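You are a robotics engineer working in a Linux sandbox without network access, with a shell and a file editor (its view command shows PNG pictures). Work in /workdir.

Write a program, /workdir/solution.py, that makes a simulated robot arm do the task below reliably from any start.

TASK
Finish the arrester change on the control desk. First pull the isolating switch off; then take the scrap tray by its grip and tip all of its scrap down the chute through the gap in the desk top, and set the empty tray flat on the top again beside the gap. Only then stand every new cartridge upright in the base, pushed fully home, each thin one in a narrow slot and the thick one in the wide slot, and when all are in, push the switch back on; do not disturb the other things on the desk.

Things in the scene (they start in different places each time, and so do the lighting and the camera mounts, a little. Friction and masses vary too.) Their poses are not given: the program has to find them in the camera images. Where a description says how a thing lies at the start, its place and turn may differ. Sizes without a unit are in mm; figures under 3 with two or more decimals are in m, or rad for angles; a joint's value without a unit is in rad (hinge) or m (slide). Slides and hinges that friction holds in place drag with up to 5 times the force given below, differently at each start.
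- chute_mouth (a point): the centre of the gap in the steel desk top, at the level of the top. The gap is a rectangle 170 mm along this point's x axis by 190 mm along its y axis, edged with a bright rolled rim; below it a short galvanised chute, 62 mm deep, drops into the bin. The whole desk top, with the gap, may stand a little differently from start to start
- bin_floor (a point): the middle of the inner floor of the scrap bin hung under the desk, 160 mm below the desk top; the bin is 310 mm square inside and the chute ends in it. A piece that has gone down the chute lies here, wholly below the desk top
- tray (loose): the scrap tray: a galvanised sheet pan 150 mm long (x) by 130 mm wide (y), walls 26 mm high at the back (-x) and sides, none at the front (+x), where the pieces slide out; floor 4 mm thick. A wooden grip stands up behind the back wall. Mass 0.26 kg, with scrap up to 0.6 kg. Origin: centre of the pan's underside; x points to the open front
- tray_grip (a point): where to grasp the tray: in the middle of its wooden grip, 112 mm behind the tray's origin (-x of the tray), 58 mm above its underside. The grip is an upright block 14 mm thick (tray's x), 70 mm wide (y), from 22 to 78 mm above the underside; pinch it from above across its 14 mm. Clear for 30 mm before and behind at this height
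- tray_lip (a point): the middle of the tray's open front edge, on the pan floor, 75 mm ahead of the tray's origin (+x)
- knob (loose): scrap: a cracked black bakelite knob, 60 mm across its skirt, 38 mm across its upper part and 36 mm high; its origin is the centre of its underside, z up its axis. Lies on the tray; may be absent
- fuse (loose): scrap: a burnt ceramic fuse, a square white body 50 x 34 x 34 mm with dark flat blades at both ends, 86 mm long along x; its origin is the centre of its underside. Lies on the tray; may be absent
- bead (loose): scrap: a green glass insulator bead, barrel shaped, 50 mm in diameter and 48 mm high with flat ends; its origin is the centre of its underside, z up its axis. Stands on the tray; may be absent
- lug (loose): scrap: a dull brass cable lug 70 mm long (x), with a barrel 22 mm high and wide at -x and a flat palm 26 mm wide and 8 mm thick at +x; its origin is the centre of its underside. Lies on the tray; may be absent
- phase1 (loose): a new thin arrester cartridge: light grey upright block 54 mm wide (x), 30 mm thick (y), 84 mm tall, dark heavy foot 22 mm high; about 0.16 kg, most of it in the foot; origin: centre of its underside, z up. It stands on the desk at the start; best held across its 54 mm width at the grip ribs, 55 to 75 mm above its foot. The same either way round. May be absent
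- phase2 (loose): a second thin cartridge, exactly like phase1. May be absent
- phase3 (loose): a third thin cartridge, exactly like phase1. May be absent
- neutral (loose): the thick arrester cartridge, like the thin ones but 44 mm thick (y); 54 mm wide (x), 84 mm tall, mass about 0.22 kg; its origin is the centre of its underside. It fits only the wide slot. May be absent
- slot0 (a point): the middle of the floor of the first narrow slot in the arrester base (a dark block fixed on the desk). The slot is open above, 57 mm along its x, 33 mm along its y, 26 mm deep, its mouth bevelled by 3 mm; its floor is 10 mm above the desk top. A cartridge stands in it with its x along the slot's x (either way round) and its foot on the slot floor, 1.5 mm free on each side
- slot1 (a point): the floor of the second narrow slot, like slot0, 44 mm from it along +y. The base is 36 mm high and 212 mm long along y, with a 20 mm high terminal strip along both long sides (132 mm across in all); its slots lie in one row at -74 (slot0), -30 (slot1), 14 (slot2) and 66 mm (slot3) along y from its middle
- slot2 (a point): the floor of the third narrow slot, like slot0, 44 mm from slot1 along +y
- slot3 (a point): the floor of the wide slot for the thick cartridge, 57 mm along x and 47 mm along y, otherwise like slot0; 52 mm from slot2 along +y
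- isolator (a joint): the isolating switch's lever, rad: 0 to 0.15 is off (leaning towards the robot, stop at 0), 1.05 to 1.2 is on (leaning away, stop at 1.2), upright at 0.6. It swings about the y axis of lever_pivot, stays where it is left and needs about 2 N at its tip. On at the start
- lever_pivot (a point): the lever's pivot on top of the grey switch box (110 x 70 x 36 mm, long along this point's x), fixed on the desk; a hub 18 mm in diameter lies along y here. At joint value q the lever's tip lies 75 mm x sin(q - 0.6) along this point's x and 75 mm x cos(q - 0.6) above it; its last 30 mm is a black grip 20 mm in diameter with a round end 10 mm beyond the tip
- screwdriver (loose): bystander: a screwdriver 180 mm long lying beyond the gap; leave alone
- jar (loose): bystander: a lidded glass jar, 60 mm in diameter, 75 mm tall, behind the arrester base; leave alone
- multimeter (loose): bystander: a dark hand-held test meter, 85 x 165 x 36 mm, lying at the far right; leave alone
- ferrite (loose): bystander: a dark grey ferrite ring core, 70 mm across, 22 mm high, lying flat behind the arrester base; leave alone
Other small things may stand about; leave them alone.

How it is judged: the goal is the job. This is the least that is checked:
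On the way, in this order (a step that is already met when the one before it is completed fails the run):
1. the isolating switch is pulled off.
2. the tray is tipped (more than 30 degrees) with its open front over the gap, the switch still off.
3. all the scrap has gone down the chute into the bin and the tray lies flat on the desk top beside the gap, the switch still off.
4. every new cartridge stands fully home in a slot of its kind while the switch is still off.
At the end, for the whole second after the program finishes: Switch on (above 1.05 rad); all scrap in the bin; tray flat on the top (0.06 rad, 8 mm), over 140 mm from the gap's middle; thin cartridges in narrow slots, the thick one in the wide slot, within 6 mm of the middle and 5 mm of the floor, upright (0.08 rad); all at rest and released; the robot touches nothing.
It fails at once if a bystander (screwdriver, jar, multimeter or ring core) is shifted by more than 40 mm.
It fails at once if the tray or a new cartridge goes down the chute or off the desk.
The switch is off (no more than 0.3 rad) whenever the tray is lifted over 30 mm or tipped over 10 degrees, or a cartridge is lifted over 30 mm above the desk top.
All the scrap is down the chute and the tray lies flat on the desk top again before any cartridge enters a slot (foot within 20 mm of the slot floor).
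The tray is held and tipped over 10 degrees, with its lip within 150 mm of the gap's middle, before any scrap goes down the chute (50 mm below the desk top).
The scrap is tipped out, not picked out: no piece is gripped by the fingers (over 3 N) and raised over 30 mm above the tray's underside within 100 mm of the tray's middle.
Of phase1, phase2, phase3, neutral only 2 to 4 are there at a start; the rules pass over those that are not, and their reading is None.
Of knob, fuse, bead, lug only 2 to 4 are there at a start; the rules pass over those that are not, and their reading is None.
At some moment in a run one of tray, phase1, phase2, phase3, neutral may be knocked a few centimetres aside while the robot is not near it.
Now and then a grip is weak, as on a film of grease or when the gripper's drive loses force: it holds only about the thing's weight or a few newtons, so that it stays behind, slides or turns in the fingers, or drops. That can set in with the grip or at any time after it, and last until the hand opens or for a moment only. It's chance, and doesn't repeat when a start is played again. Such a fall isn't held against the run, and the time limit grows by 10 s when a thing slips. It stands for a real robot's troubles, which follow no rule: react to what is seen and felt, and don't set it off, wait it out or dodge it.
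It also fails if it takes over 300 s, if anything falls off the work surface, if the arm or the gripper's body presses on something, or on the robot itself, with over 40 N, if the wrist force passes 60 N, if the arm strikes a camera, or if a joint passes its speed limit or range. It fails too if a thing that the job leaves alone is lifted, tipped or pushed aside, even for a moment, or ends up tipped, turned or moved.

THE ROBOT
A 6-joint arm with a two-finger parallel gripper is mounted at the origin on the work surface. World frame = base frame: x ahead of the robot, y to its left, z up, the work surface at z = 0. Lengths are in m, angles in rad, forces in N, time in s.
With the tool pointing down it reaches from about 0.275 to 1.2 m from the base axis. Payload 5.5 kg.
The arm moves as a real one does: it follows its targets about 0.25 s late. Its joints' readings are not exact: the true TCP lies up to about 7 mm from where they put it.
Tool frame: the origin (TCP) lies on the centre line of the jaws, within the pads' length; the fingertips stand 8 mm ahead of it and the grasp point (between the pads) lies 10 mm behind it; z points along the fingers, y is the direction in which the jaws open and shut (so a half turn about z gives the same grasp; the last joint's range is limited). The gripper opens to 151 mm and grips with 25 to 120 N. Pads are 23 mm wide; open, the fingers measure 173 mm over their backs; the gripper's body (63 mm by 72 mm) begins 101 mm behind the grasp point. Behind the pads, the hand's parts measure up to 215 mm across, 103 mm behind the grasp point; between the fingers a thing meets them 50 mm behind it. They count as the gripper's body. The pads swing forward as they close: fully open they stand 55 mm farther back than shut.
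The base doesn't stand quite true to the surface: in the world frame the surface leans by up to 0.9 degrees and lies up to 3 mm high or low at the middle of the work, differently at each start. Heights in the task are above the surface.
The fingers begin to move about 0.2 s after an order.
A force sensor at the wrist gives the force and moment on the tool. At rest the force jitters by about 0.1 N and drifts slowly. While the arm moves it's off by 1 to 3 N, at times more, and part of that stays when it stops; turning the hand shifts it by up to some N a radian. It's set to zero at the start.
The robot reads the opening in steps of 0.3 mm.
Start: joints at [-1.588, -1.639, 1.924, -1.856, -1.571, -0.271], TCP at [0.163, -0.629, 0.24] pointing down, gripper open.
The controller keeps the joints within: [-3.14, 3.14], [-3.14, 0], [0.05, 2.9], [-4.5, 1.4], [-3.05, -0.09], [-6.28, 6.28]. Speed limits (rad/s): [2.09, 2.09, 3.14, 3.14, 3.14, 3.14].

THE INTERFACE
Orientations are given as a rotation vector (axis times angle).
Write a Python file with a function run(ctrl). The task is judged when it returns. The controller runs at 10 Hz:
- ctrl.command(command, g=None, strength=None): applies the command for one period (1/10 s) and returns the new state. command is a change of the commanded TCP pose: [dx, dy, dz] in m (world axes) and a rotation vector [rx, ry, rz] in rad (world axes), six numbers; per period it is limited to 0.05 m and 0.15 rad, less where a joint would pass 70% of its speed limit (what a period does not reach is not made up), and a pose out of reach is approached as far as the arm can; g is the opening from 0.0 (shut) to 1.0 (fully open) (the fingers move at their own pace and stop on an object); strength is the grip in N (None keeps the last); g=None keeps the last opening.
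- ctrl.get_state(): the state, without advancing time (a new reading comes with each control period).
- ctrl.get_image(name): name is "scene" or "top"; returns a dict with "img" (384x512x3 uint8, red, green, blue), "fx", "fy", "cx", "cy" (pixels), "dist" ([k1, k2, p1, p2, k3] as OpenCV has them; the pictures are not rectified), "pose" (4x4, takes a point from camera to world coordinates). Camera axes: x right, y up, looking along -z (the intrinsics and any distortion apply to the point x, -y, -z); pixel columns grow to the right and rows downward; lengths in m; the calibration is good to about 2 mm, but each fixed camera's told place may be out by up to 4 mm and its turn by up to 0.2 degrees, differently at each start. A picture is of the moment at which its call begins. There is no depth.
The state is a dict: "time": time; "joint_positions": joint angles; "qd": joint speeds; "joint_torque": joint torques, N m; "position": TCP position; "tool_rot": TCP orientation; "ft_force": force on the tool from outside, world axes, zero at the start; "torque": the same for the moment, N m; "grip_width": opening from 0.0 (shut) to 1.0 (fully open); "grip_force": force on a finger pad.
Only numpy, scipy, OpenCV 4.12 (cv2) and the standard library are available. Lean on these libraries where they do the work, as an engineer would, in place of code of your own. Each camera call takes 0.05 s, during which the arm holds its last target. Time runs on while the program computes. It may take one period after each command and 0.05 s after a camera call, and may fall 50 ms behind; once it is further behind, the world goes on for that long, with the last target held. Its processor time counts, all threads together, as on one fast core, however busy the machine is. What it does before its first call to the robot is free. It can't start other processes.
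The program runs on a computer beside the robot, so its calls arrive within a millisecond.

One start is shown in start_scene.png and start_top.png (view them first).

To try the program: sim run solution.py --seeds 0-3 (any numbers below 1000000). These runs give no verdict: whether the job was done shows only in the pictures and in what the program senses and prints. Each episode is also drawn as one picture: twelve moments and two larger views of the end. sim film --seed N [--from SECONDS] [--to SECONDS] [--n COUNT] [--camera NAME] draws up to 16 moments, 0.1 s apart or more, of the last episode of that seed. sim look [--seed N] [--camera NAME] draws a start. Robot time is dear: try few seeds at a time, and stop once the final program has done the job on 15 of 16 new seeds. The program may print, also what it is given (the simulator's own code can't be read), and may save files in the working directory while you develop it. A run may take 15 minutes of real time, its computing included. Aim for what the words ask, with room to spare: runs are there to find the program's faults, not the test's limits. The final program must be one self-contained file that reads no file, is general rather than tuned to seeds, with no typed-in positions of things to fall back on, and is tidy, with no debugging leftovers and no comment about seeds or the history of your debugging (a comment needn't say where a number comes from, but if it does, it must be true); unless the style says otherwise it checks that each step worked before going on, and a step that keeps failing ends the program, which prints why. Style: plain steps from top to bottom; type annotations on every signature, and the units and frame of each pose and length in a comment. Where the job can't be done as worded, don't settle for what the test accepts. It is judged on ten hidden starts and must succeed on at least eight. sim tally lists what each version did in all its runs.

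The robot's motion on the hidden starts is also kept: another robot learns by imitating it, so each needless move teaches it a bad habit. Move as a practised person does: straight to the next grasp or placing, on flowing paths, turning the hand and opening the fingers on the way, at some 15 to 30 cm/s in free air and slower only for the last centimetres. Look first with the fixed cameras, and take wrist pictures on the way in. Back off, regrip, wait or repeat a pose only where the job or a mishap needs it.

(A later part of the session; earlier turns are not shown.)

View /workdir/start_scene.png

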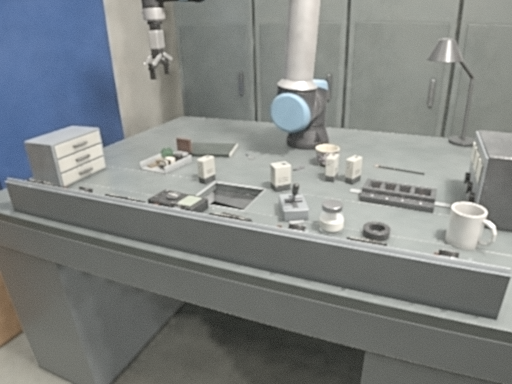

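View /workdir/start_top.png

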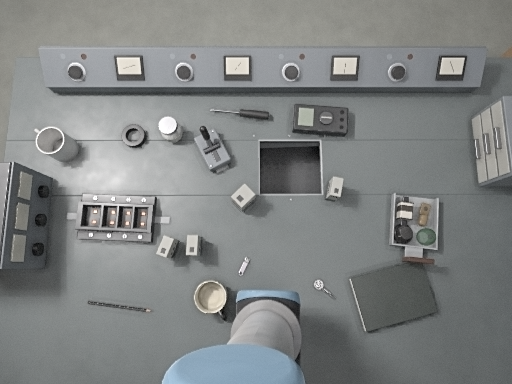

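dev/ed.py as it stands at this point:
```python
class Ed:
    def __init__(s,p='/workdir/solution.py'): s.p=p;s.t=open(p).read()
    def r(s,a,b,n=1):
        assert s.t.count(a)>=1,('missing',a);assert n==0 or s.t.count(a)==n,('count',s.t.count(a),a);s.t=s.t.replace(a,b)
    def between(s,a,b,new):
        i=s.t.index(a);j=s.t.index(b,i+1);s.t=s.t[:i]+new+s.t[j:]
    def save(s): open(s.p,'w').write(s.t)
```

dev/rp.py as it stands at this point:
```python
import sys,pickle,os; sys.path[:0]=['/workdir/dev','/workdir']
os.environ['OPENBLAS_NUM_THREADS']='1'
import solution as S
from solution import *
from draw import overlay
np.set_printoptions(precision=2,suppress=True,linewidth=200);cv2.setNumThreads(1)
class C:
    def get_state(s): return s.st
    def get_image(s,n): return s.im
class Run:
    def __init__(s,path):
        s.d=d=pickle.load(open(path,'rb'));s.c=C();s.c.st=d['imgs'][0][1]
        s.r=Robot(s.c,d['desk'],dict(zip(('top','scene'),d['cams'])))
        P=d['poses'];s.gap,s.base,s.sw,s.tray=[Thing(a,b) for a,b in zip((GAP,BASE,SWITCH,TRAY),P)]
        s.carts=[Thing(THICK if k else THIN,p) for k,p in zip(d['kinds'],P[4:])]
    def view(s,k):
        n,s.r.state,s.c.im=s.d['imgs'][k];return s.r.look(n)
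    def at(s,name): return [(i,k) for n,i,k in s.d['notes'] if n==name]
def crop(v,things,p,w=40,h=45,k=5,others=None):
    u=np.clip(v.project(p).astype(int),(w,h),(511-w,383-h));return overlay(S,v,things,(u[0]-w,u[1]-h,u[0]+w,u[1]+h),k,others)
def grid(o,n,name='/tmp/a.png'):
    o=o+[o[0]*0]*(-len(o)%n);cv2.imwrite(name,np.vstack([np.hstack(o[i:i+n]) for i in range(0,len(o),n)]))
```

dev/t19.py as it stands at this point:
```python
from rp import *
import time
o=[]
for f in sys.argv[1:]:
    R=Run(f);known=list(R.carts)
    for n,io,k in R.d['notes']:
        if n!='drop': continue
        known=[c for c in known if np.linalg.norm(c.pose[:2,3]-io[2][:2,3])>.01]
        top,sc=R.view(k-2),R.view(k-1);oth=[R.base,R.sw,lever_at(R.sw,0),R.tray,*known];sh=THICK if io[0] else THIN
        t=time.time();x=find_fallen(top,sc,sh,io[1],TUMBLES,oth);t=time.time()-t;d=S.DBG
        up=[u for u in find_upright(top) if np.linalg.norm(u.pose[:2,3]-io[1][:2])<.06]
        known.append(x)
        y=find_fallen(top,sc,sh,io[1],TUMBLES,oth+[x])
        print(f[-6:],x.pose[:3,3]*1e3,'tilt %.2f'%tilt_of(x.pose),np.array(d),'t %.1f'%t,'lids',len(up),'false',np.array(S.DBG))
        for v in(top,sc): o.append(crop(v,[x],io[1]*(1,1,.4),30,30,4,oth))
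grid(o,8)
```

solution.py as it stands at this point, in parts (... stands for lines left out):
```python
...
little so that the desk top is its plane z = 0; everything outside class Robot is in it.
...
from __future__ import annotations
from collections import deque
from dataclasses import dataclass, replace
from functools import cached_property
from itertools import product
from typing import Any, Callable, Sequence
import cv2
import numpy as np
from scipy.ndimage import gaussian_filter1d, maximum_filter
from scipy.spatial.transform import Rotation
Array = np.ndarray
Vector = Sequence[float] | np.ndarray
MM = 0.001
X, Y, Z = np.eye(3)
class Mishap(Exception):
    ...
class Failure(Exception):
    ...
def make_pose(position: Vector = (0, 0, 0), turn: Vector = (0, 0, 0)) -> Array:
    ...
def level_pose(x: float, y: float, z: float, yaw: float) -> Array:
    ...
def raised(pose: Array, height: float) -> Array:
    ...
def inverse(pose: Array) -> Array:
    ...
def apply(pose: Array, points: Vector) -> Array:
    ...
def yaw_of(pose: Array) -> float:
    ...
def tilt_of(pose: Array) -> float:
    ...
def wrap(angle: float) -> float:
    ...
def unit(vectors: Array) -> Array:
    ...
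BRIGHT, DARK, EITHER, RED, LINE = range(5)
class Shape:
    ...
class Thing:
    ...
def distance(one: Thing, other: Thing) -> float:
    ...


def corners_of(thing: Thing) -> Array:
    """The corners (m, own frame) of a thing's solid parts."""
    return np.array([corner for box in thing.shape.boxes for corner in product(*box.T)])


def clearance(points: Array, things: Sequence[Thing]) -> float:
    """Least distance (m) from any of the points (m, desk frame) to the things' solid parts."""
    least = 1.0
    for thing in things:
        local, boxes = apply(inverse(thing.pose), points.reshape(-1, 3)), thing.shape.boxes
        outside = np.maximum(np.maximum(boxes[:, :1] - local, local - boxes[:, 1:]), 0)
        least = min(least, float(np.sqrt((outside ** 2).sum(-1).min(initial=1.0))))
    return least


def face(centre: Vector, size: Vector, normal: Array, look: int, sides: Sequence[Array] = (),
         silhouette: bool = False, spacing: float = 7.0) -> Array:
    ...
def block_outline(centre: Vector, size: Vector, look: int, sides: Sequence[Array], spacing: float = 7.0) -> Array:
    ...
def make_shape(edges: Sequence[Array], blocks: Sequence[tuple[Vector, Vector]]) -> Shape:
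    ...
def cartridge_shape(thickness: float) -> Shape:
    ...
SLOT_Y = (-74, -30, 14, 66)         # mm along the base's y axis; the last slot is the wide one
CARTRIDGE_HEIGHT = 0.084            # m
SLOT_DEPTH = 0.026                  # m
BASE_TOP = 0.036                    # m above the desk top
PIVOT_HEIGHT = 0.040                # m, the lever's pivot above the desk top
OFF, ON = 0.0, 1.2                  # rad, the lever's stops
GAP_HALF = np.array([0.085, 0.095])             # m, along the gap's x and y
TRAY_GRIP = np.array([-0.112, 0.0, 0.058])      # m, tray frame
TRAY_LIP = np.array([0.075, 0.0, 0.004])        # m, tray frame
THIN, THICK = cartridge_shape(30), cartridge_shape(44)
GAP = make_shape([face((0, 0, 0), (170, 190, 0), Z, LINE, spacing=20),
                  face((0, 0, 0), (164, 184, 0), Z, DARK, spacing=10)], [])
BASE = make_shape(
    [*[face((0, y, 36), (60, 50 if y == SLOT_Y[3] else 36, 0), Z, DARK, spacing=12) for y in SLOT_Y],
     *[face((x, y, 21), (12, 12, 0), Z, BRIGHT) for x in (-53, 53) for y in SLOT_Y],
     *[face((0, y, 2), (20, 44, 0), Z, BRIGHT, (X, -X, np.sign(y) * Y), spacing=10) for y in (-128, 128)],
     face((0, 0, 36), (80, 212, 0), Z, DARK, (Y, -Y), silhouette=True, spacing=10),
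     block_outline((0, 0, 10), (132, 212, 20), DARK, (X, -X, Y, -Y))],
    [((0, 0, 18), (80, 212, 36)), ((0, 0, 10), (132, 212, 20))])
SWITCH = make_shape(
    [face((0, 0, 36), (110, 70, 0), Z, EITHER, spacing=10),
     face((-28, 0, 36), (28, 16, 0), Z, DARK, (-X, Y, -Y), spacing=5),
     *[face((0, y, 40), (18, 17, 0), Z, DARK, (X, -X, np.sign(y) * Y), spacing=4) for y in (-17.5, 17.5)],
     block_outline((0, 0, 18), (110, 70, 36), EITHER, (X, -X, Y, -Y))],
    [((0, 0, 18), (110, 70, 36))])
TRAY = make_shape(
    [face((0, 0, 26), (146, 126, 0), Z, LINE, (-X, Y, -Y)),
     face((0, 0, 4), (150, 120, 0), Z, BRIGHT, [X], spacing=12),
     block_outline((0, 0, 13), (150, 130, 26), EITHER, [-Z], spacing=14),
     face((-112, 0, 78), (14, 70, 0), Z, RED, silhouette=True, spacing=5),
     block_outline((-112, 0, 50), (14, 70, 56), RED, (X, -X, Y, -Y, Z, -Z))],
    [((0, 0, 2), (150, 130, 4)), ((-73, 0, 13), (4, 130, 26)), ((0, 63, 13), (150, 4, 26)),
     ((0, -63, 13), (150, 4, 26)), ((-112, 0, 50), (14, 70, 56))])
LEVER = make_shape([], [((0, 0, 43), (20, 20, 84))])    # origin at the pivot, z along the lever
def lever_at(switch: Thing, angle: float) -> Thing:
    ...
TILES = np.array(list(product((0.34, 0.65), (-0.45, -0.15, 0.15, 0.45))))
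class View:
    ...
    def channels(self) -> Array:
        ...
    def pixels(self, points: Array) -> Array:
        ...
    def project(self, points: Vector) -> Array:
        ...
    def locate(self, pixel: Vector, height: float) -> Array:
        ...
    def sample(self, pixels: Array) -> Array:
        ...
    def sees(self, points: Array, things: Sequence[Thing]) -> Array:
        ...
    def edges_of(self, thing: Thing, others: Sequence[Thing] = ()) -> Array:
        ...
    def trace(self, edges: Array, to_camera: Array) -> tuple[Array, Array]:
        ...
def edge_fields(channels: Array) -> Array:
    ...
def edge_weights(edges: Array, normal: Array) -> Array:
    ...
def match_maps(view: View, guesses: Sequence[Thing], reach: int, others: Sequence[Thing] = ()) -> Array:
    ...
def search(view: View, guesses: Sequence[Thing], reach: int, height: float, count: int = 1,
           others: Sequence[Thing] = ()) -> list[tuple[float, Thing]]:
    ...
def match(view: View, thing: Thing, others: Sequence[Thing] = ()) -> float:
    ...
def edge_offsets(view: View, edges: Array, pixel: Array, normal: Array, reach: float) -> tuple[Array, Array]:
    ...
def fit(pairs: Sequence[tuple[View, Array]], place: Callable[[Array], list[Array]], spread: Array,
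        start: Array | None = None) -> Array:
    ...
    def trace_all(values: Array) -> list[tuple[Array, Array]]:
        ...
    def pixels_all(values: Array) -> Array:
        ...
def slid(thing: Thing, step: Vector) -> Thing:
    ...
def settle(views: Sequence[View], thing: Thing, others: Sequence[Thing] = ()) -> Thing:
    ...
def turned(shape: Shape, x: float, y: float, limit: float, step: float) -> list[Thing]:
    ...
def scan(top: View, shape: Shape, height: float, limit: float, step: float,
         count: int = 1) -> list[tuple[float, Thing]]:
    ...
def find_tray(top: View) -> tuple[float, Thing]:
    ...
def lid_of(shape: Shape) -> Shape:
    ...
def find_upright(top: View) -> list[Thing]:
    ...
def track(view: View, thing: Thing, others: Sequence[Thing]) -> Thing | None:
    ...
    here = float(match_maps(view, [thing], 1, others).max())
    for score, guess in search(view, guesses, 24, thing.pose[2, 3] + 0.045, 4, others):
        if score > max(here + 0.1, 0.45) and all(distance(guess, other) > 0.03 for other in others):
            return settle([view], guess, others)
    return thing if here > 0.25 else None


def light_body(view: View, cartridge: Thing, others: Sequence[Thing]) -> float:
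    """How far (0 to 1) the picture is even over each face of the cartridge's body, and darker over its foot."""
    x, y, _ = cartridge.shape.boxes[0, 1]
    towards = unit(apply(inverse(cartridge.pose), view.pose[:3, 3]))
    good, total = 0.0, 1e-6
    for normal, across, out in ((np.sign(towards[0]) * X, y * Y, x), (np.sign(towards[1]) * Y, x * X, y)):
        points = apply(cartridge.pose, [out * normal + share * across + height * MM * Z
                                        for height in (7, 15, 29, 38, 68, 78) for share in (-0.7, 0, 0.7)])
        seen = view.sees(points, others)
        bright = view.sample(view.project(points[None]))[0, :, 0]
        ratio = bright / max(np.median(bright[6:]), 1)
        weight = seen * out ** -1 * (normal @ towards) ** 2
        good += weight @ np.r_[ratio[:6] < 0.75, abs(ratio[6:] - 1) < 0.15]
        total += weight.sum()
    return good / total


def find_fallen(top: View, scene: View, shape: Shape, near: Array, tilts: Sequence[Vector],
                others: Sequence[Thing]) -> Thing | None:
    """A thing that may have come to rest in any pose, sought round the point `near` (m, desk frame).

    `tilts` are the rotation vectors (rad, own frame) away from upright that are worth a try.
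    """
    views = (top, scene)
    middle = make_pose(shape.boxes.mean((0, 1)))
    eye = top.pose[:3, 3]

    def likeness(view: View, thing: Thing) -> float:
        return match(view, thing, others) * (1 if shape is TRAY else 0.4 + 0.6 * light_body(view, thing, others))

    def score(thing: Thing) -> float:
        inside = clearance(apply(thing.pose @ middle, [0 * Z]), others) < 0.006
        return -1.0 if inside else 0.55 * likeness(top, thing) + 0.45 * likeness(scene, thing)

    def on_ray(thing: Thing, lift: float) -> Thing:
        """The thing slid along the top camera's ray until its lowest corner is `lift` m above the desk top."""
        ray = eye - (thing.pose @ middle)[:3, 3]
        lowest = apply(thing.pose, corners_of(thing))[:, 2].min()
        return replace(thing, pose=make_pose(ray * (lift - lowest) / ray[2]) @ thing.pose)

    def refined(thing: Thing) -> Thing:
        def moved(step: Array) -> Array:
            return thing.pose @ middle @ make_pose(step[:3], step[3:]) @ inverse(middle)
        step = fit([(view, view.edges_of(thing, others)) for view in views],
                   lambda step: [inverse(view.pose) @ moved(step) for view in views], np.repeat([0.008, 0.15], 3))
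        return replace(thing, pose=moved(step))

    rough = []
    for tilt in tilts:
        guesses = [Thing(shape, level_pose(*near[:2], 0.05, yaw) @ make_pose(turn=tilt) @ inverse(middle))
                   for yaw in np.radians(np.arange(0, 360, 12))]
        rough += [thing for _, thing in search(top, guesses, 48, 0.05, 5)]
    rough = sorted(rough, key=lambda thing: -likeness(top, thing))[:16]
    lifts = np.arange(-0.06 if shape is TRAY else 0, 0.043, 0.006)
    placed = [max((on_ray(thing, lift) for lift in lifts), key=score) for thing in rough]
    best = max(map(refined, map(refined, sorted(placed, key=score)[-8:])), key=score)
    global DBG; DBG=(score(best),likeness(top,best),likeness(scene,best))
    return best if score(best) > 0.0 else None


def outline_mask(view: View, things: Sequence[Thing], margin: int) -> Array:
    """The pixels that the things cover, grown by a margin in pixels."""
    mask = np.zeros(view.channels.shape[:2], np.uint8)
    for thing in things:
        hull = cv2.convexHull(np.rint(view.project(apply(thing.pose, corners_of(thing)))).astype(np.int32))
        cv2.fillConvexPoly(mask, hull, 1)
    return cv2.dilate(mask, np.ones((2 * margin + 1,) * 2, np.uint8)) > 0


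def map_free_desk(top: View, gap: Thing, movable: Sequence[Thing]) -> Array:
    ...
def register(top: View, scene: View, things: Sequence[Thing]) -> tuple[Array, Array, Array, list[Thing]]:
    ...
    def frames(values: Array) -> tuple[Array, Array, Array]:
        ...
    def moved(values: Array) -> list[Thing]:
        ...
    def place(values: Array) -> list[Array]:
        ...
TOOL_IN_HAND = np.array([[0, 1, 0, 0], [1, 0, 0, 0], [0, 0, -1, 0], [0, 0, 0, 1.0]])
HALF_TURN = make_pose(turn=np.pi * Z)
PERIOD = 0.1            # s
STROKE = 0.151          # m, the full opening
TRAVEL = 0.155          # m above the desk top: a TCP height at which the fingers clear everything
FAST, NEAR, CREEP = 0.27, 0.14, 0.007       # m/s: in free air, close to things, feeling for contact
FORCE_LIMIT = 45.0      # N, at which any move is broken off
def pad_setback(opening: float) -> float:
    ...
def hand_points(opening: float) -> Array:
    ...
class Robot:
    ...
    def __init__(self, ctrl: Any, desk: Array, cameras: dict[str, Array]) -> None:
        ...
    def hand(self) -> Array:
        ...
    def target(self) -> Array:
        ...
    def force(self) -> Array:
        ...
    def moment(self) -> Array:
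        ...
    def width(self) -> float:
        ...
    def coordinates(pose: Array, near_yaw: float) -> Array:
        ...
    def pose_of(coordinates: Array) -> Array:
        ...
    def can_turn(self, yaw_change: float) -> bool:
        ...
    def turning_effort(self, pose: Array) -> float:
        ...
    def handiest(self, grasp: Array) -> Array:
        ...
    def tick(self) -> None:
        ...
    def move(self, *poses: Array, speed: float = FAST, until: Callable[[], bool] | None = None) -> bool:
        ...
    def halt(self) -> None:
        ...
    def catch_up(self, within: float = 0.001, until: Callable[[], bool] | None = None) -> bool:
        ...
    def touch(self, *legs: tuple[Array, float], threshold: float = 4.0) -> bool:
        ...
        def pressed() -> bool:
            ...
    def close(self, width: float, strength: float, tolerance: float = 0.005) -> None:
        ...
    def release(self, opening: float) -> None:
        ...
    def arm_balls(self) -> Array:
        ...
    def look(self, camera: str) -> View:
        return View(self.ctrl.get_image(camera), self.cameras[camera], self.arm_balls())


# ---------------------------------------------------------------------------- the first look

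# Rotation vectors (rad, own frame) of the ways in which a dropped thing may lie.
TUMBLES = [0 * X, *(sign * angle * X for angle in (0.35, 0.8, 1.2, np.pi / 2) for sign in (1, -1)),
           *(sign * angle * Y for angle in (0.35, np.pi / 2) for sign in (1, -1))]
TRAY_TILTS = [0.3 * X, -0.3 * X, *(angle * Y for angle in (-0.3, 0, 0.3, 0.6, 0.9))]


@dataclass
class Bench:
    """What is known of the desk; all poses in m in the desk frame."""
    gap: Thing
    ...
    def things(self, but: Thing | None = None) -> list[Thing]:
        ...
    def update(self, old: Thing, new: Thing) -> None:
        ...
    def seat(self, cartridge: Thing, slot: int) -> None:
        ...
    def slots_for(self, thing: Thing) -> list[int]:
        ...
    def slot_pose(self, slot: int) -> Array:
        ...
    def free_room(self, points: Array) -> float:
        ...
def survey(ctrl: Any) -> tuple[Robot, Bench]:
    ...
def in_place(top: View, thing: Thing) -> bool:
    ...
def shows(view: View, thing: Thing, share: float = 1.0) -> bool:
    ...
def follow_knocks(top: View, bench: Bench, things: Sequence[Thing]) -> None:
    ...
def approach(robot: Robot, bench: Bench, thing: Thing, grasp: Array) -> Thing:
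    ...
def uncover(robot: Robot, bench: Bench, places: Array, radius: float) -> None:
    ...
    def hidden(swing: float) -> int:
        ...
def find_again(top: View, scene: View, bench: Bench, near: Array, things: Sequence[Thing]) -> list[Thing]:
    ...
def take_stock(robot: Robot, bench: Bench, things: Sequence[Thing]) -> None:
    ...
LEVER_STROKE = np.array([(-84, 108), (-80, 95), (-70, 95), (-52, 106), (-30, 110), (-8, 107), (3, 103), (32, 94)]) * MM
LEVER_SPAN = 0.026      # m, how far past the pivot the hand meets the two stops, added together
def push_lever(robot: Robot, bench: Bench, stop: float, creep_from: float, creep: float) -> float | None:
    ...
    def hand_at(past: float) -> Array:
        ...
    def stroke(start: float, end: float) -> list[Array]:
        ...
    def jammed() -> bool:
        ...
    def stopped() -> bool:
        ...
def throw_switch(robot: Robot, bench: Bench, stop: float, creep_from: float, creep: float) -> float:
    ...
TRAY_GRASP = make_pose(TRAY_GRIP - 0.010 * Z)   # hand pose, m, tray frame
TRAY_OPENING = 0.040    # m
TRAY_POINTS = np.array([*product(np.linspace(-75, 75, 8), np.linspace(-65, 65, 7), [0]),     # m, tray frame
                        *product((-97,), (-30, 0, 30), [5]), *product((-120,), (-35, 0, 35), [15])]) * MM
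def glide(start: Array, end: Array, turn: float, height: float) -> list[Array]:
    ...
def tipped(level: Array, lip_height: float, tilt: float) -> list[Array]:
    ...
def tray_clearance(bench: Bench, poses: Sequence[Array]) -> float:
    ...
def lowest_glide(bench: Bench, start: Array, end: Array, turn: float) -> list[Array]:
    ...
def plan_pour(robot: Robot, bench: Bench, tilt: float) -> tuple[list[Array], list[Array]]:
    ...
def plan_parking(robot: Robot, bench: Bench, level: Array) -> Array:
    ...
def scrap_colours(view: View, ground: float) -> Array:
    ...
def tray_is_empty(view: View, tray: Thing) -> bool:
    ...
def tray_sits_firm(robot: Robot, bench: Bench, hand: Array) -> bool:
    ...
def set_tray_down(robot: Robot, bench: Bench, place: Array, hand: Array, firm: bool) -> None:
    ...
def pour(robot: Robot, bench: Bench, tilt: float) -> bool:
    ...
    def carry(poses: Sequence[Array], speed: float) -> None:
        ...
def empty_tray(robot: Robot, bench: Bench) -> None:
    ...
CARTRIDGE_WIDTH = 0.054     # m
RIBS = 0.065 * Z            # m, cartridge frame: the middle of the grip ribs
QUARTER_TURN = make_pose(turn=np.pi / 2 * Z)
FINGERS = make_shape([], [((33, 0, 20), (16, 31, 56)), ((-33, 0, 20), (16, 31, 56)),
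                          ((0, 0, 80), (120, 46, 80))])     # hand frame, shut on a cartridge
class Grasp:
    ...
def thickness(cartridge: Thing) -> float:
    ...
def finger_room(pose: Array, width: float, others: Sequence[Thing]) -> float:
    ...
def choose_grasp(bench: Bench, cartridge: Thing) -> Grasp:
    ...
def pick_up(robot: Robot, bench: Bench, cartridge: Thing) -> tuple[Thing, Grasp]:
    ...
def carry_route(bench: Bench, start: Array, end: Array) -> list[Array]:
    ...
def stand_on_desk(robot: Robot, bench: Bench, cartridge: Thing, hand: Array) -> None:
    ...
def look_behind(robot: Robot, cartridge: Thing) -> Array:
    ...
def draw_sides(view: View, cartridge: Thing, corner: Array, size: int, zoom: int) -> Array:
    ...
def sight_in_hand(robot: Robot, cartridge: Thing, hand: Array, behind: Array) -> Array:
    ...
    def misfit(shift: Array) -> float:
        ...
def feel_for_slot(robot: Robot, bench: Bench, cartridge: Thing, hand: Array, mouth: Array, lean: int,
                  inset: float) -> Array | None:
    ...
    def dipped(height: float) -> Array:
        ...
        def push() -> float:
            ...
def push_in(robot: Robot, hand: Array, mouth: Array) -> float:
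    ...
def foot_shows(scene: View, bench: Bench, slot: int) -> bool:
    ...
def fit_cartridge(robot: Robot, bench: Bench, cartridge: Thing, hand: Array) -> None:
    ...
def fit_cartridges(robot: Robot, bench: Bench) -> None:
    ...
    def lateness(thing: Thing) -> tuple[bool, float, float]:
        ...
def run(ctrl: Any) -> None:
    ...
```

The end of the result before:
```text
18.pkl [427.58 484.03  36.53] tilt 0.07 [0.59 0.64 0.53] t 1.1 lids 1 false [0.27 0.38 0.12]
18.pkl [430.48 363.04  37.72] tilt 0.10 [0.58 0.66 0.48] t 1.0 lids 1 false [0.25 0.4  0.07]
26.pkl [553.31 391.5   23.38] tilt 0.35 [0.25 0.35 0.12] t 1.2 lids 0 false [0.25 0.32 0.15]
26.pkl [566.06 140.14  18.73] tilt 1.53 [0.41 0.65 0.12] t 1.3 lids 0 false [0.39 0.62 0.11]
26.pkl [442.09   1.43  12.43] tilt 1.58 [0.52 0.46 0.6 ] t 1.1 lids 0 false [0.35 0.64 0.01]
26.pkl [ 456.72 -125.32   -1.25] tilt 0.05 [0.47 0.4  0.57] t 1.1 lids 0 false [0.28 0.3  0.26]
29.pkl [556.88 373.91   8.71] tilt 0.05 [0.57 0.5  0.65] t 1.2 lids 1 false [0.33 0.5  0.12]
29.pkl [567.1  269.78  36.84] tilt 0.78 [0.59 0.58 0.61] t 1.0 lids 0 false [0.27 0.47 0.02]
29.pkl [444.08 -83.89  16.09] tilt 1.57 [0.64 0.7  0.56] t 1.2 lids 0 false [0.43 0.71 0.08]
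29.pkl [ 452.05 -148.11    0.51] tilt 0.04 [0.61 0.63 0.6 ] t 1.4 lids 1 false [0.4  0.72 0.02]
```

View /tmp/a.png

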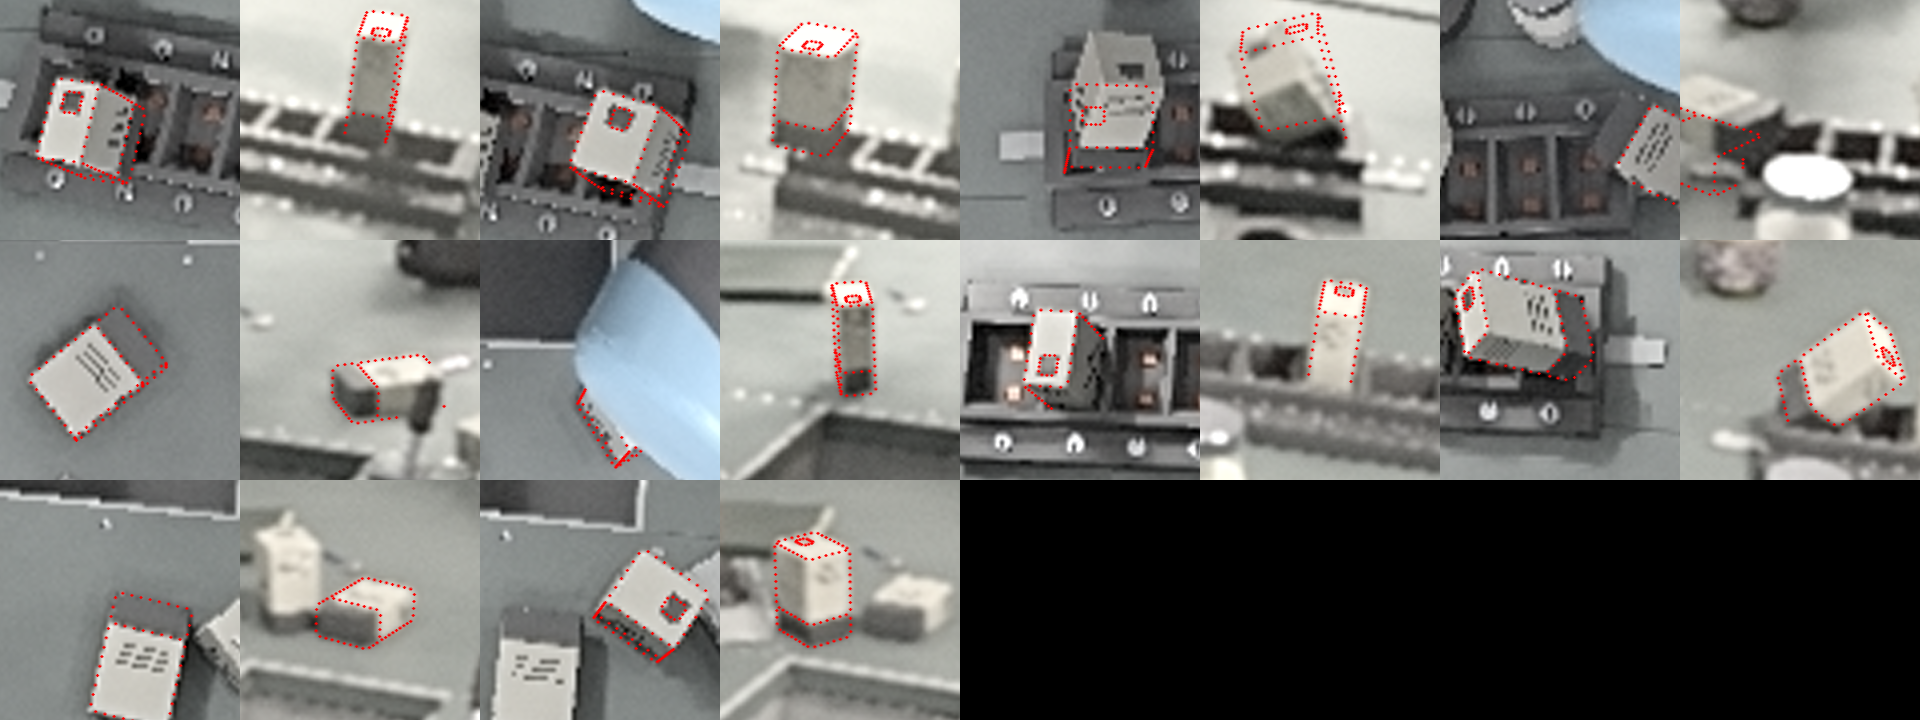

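```bash
cd /workdir && python3 - <<'E'
import sys; sys.path.insert(0,'dev')
from ed import Ed
e=Ed()
e.r("return -1.0 if inside else 0.55 * likeness(top, thing) + 0.45 * likeness(scene, thing)","return -1.0 if inside else float(np.sqrt(max(likeness(top, thing), 0) * max(likeness(scene, thing), 0.01)))")
e.r("key=lambda thing: -likeness(top, thing))[:16]","key=lambda thing: -likeness(top, thing))[:10 + len(tilts) // 2]")
e.r("0.043, 0.006)","0.049, 0.006)")
e.r('''TRAY_TILTS =''','''ODD_TUMBLES = [angle * np.array([np.cos(way), np.sin(way), 0])
               for angle in (0.3, 0.55, 0.8, 1.1, 1.4, 1.8) for way in np.radians(np.arange(0, 360, 30))]
TRAY_TILTS =''')
e.save()
E
sed -i 's/        up=\[u/        if d[0]<.45: t=time.time();x=find_fallen(top,sc,sh,io[1],ODD_TUMBLES,oth);t=time.time()-t;print("   first",np.array(d));d=S.DBG\n        up=[u/; s/io\[1\]\*(1,1,.4),30/apply(x.pose,.04*Z),30/' dev/t19.py;  python3 dev/t19.py data/drops/*.pkl
```

View /tmp/a.png

```text
18.pkl [427.58 484.03  36.53] tilt 0.07 [0.59 0.64 0.53] t 1.2 lids 1 false [0.22 0.25 0.19]
18.pkl [430.48 363.04  37.72] tilt 0.10 [0.56 0.66 0.48] t 1.0 lids 1 false [0.17 0.4  0.07]
   first [0.25 0.34 0.18]
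26.pkl [619.51 381.52  53.38] tilt 0.95 [0.34 0.42 0.28] t 4.4 lids 0 false [0.37 0.38 0.35]
   first [0.28 0.65 0.12]
26.pkl [547.63 137.72  61.37] tilt 1.51 [0.37 0.48 0.29] t 4.3 lids 0 false [0.3  0.33 0.28]
26.pkl [442.08   1.42  12.37] tilt 1.58 [0.52 0.46 0.6 ] t 1.2 lids 0 false [0.27 0.66 0.11]
26.pkl [ 456.72 -125.32   -1.25] tilt 0.05 [0.47 0.4  0.57] t 1.1 lids 0 false [0.28 0.3  0.26]
29.pkl [556.88 373.91   8.71] tilt 0.05 [0.57 0.5  0.65] t 1.3 lids 1 false [0.24 0.5  0.12]
29.pkl [567.1  269.78  36.84] tilt 0.78 [0.6  0.58 0.61] t 1.2 lids 0 false [0.24 0.31 0.19]
29.pkl [444.08 -83.89  16.09] tilt 1.57 [0.63 0.7  0.56] t 1.3 lids 0 false [0.29 0.73 0.12]
29.pkl [ 452.05 -148.11    0.51] tilt 0.04 [0.61 0.63 0.6 ] t 1.4 lids 1 false [0.22 0.64 0.07]
```

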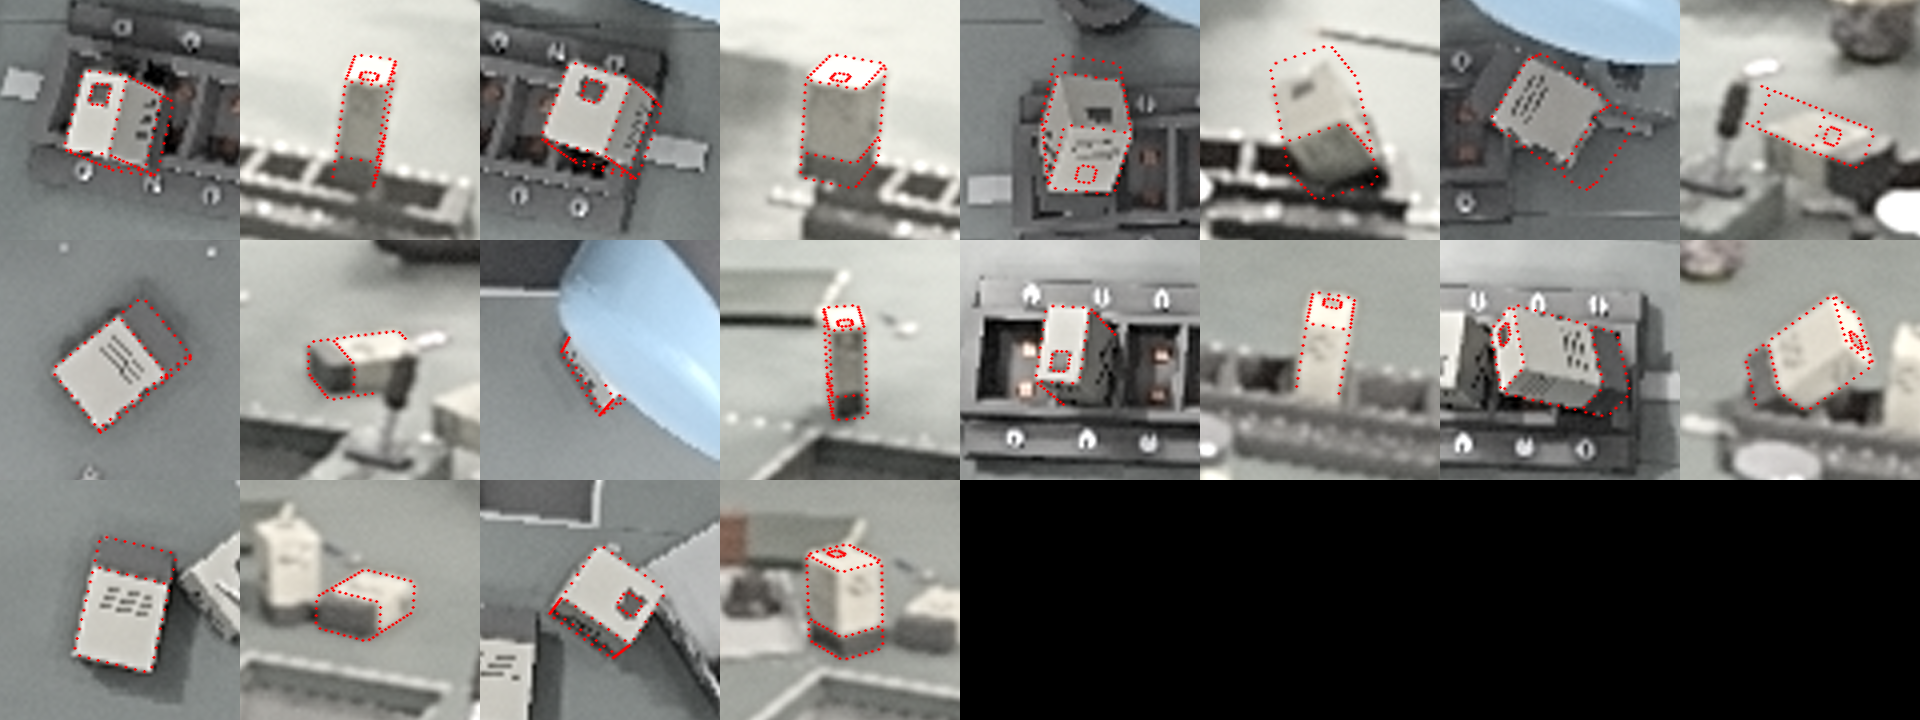

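```bash
cd /workdir && python3 - <<'E'
import sys; sys.path.insert(0,'dev')
from ed import Ed
e=Ed()
e.between('def light_body','def outline_mask','''def light_body(view: View, cartridge: Thing, others: Sequence[Thing]) -> float:
    """How far (0 to 1) the picture is even over each side of the cartridge's body, and darker over its foot."""
    x, y, _ = cartridge.shape.boxes[0, 1]
    towards = unit(apply(inverse(cartridge.pose), view.pose[:3, 3]))
    good, total = 0.0, 1e-6
    for normal, across, out in ((np.sign(towards[0]) * X, y * Y, x), (np.sign(towards[1]) * Y, x * X, y)):
        points = apply(cartridge.pose, [out * normal + share * across + height * MM * Z
                                        for height in (7, 15, 29, 38, 68, 78) for share in (-0.7, 0, 0.7)])
        bright = view.sample(view.project(points[None]))[0, :, 0]
        ratio = bright / max(np.median(bright[6:]), 1)
        weight = view.sees(points, others) * (normal @ towards) ** 2 / out
        good += weight @ np.r_[ratio[:6] < 0.7, abs(ratio[6:] - 1) < 0.15]
        total += weight.sum()
    return good / total


def tumbled(shape: Shape) -> Shape:
    """The shape as it shows in any light and against any ground: each corner line may be light or dark."""
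    edges = shape.edges.copy()
    edges[(edges[:, 9] == 1) & (edges[:, 10] == DARK) | (edges[:, 10] == BRIGHT), 10] = EITHER
    edges[(edges[:, 2] > 0.022) & (edges[:, 5] == 0) & (edges[:, 10] == EITHER), 9] = 0
    return replace(shape, edges=edges)


def find_fallen(views: Sequence[View], shape: Shape, near: Array, radius: float, tilts: Sequence[Vector],
                others: Sequence[Thing]) -> tuple[float, Thing]:
    """The best match (1 is perfect) and pose of a thing lying within a radius (m) of `near` (m, desk frame).

    `tilts` are the rotation vectors (rad, own frame) away from upright that are worth a try.
    """
    model = tumbled(shape)
    middle = make_pose(shape.boxes.mean((0, 1)))

    def score(thing: Thing) -> float:
        scores = [match(view, thing, others) * (1 if shape is TRAY else 0.3 + 0.7 * light_body(view, thing, others))
                  for view in views]
        return float(np.sqrt(np.prod(np.maximum(scores, 0))))

    def refined(thing: Thing) -> Thing:
        def moved(step: Array) -> Array:
            return thing.pose @ middle @ make_pose(step[:3], step[3:]) @ inverse(middle)
        step = fit([(view, view.edges_of(thing, others)) for view in views],
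                   lambda step: [inverse(view.pose) @ moved(step) for view in views], np.repeat([0.008, 0.15], 3))
        return replace(thing, pose=moved(step))

    centre = np.array([*near[:2], 0.05])
    across = np.arange(-radius, radius, 0.003)
    shifts = np.stack(np.meshgrid(across, across, np.arange(-0.038, 0.04, 0.004)), -1).reshape(-1, 3)
    shifts = shifts[gaps(centre + shifts, others) > 0.008]
    pixels = [np.rint(view.project(centre + shifts) - view.project(centre)).astype(int) for view in views]
    rough = []
    for tilt in tilts:
        guesses = [Thing(model, level_pose(*centre, yaw) @ make_pose(turn=tilt) @ inverse(middle))
                   for yaw in np.radians(np.arange(0, 360, 10))]
        both = np.ones((len(guesses), len(shifts)), np.float32)
        for view, pixel in zip(views, pixels):
            reach = abs(pixel).max()
            both *= np.maximum(match_maps(view, guesses, reach), 0)[:, pixel[:, 1] + reach, pixel[:, 0] + reach]
        for best in np.argsort(-both.max(1))[:5]:
            rough.append(replace(guesses[best], pose=make_pose(shifts[both[best].argmax()]) @ guesses[best].pose))
    found = max(map(refined, map(refined, sorted(rough, key=score)[-10:])), key=score)
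    return score(found), replace(found, shape=shape)


''')
e.between('def clearance(points','def face(','''def gaps(points: Array, things: Sequence[Thing]) -> Array:
    """Distance (m) from each of the points (m, desk frame) to the nearest solid part of the things."""
    least = np.ones(points.size // 3)
    for thing in things:
        local, boxes = apply(inverse(thing.pose), points.reshape(-1, 3)), thing.shape.boxes
        outside = np.maximum(np.maximum(boxes[:, :1] - local, local - boxes[:, 1:]), 0)
        least = np.minimum(least, np.linalg.norm(outside, axis=-1).min(0, initial=1.0))
    return least


def clearance(points: Array, things: Sequence[Thing]) -> float:
    """Least distance (m) from any of the points (m, desk frame) to the things' solid parts."""
    return float(gaps(points, things).min())


''')
e.save()
E
cat > dev/t19.py <<'E'
from rp import *
import time
o=[]
for f in sys.argv[1:]:
    R=Run(f);known=list(R.carts)
    for n,io,k in R.d['notes']:
        if n!='drop': continue
        known=[c for c in known if np.linalg.norm(c.pose[:2,3]-io[2][:2,3])>.01]
        top,sc=R.view(k-2),R.view(k-1);oth=[R.base,R.sw,lever_at(R.sw,0),R.tray,*known];sh=THICK if io[0] else THIN
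        t=time.time();s1,x=find_fallen((top,sc),sh,io[1],.12,TUMBLES,oth);t1=time.time()-t
        s2,x2=find_fallen((top,sc),sh,apply(x.pose,.042*Z),.03,ODD_TUMBLES,oth);t2=time.time()-t-t1
        if s2>s1:x=x2
        known.append(x)
        s3,y=find_fallen((top,sc),sh,io[1],.12,TUMBLES,oth+[x])
        print(f[-6:],x.pose[:3,3]*1e3,'tilt %.2f s %.2f %.2f t %.1f %.1f false %.2f'%(tilt_of(x.pose),s1,s2,t1,t2,s3))
        for v in(top,sc): o.append(crop(v,[x],apply(x.pose,.04*Z),30,30,4,oth))
grid(o,8)
E
python3 dev/t19.py data/drops/*.pkl
```

View /tmp/a.png

```text
18.pkl [428.17 484.15  36.42] tilt 0.07 s 0.53 0.46 t 2.0 5.1 false 0.27
18.pkl [430.88 363.01  37.68] tilt 0.10 s 0.44 0.41 t 2.1 5.4 false 0.22
26.pkl [553.22 391.4   34.62] tilt 0.75 s 0.28 0.47 t 2.2 5.4 false 0.26
26.pkl [604.49 231.77  49.6 ] tilt 1.57 s 0.50 0.50 t 2.1 5.3 false 0.26
26.pkl [441.92   1.29  13.52] tilt 1.60 s 0.56 0.59 t 2.1 5.0 false 0.30
26.pkl [ 465.34 -130.04    2.42] tilt 0.10 s 0.34 0.31 t 2.0 5.1 false 0.18
29.pkl [556.66 373.4    8.7 ] tilt 0.06 s 0.47 0.46 t 2.1 5.3 false 0.25
29.pkl [567.26 269.99  36.37] tilt 0.78 s 0.55 0.55 t 2.2 5.2 false 0.21
29.pkl [444.07 -84.4   15.49] tilt 1.58 s 0.55 0.56 t 2.2 5.1 false 0.35
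29.pkl [ 454.63 -147.5     0.58] tilt 0.02 s 0.49 0.51 t 2.2 5.1 false 0.27
```

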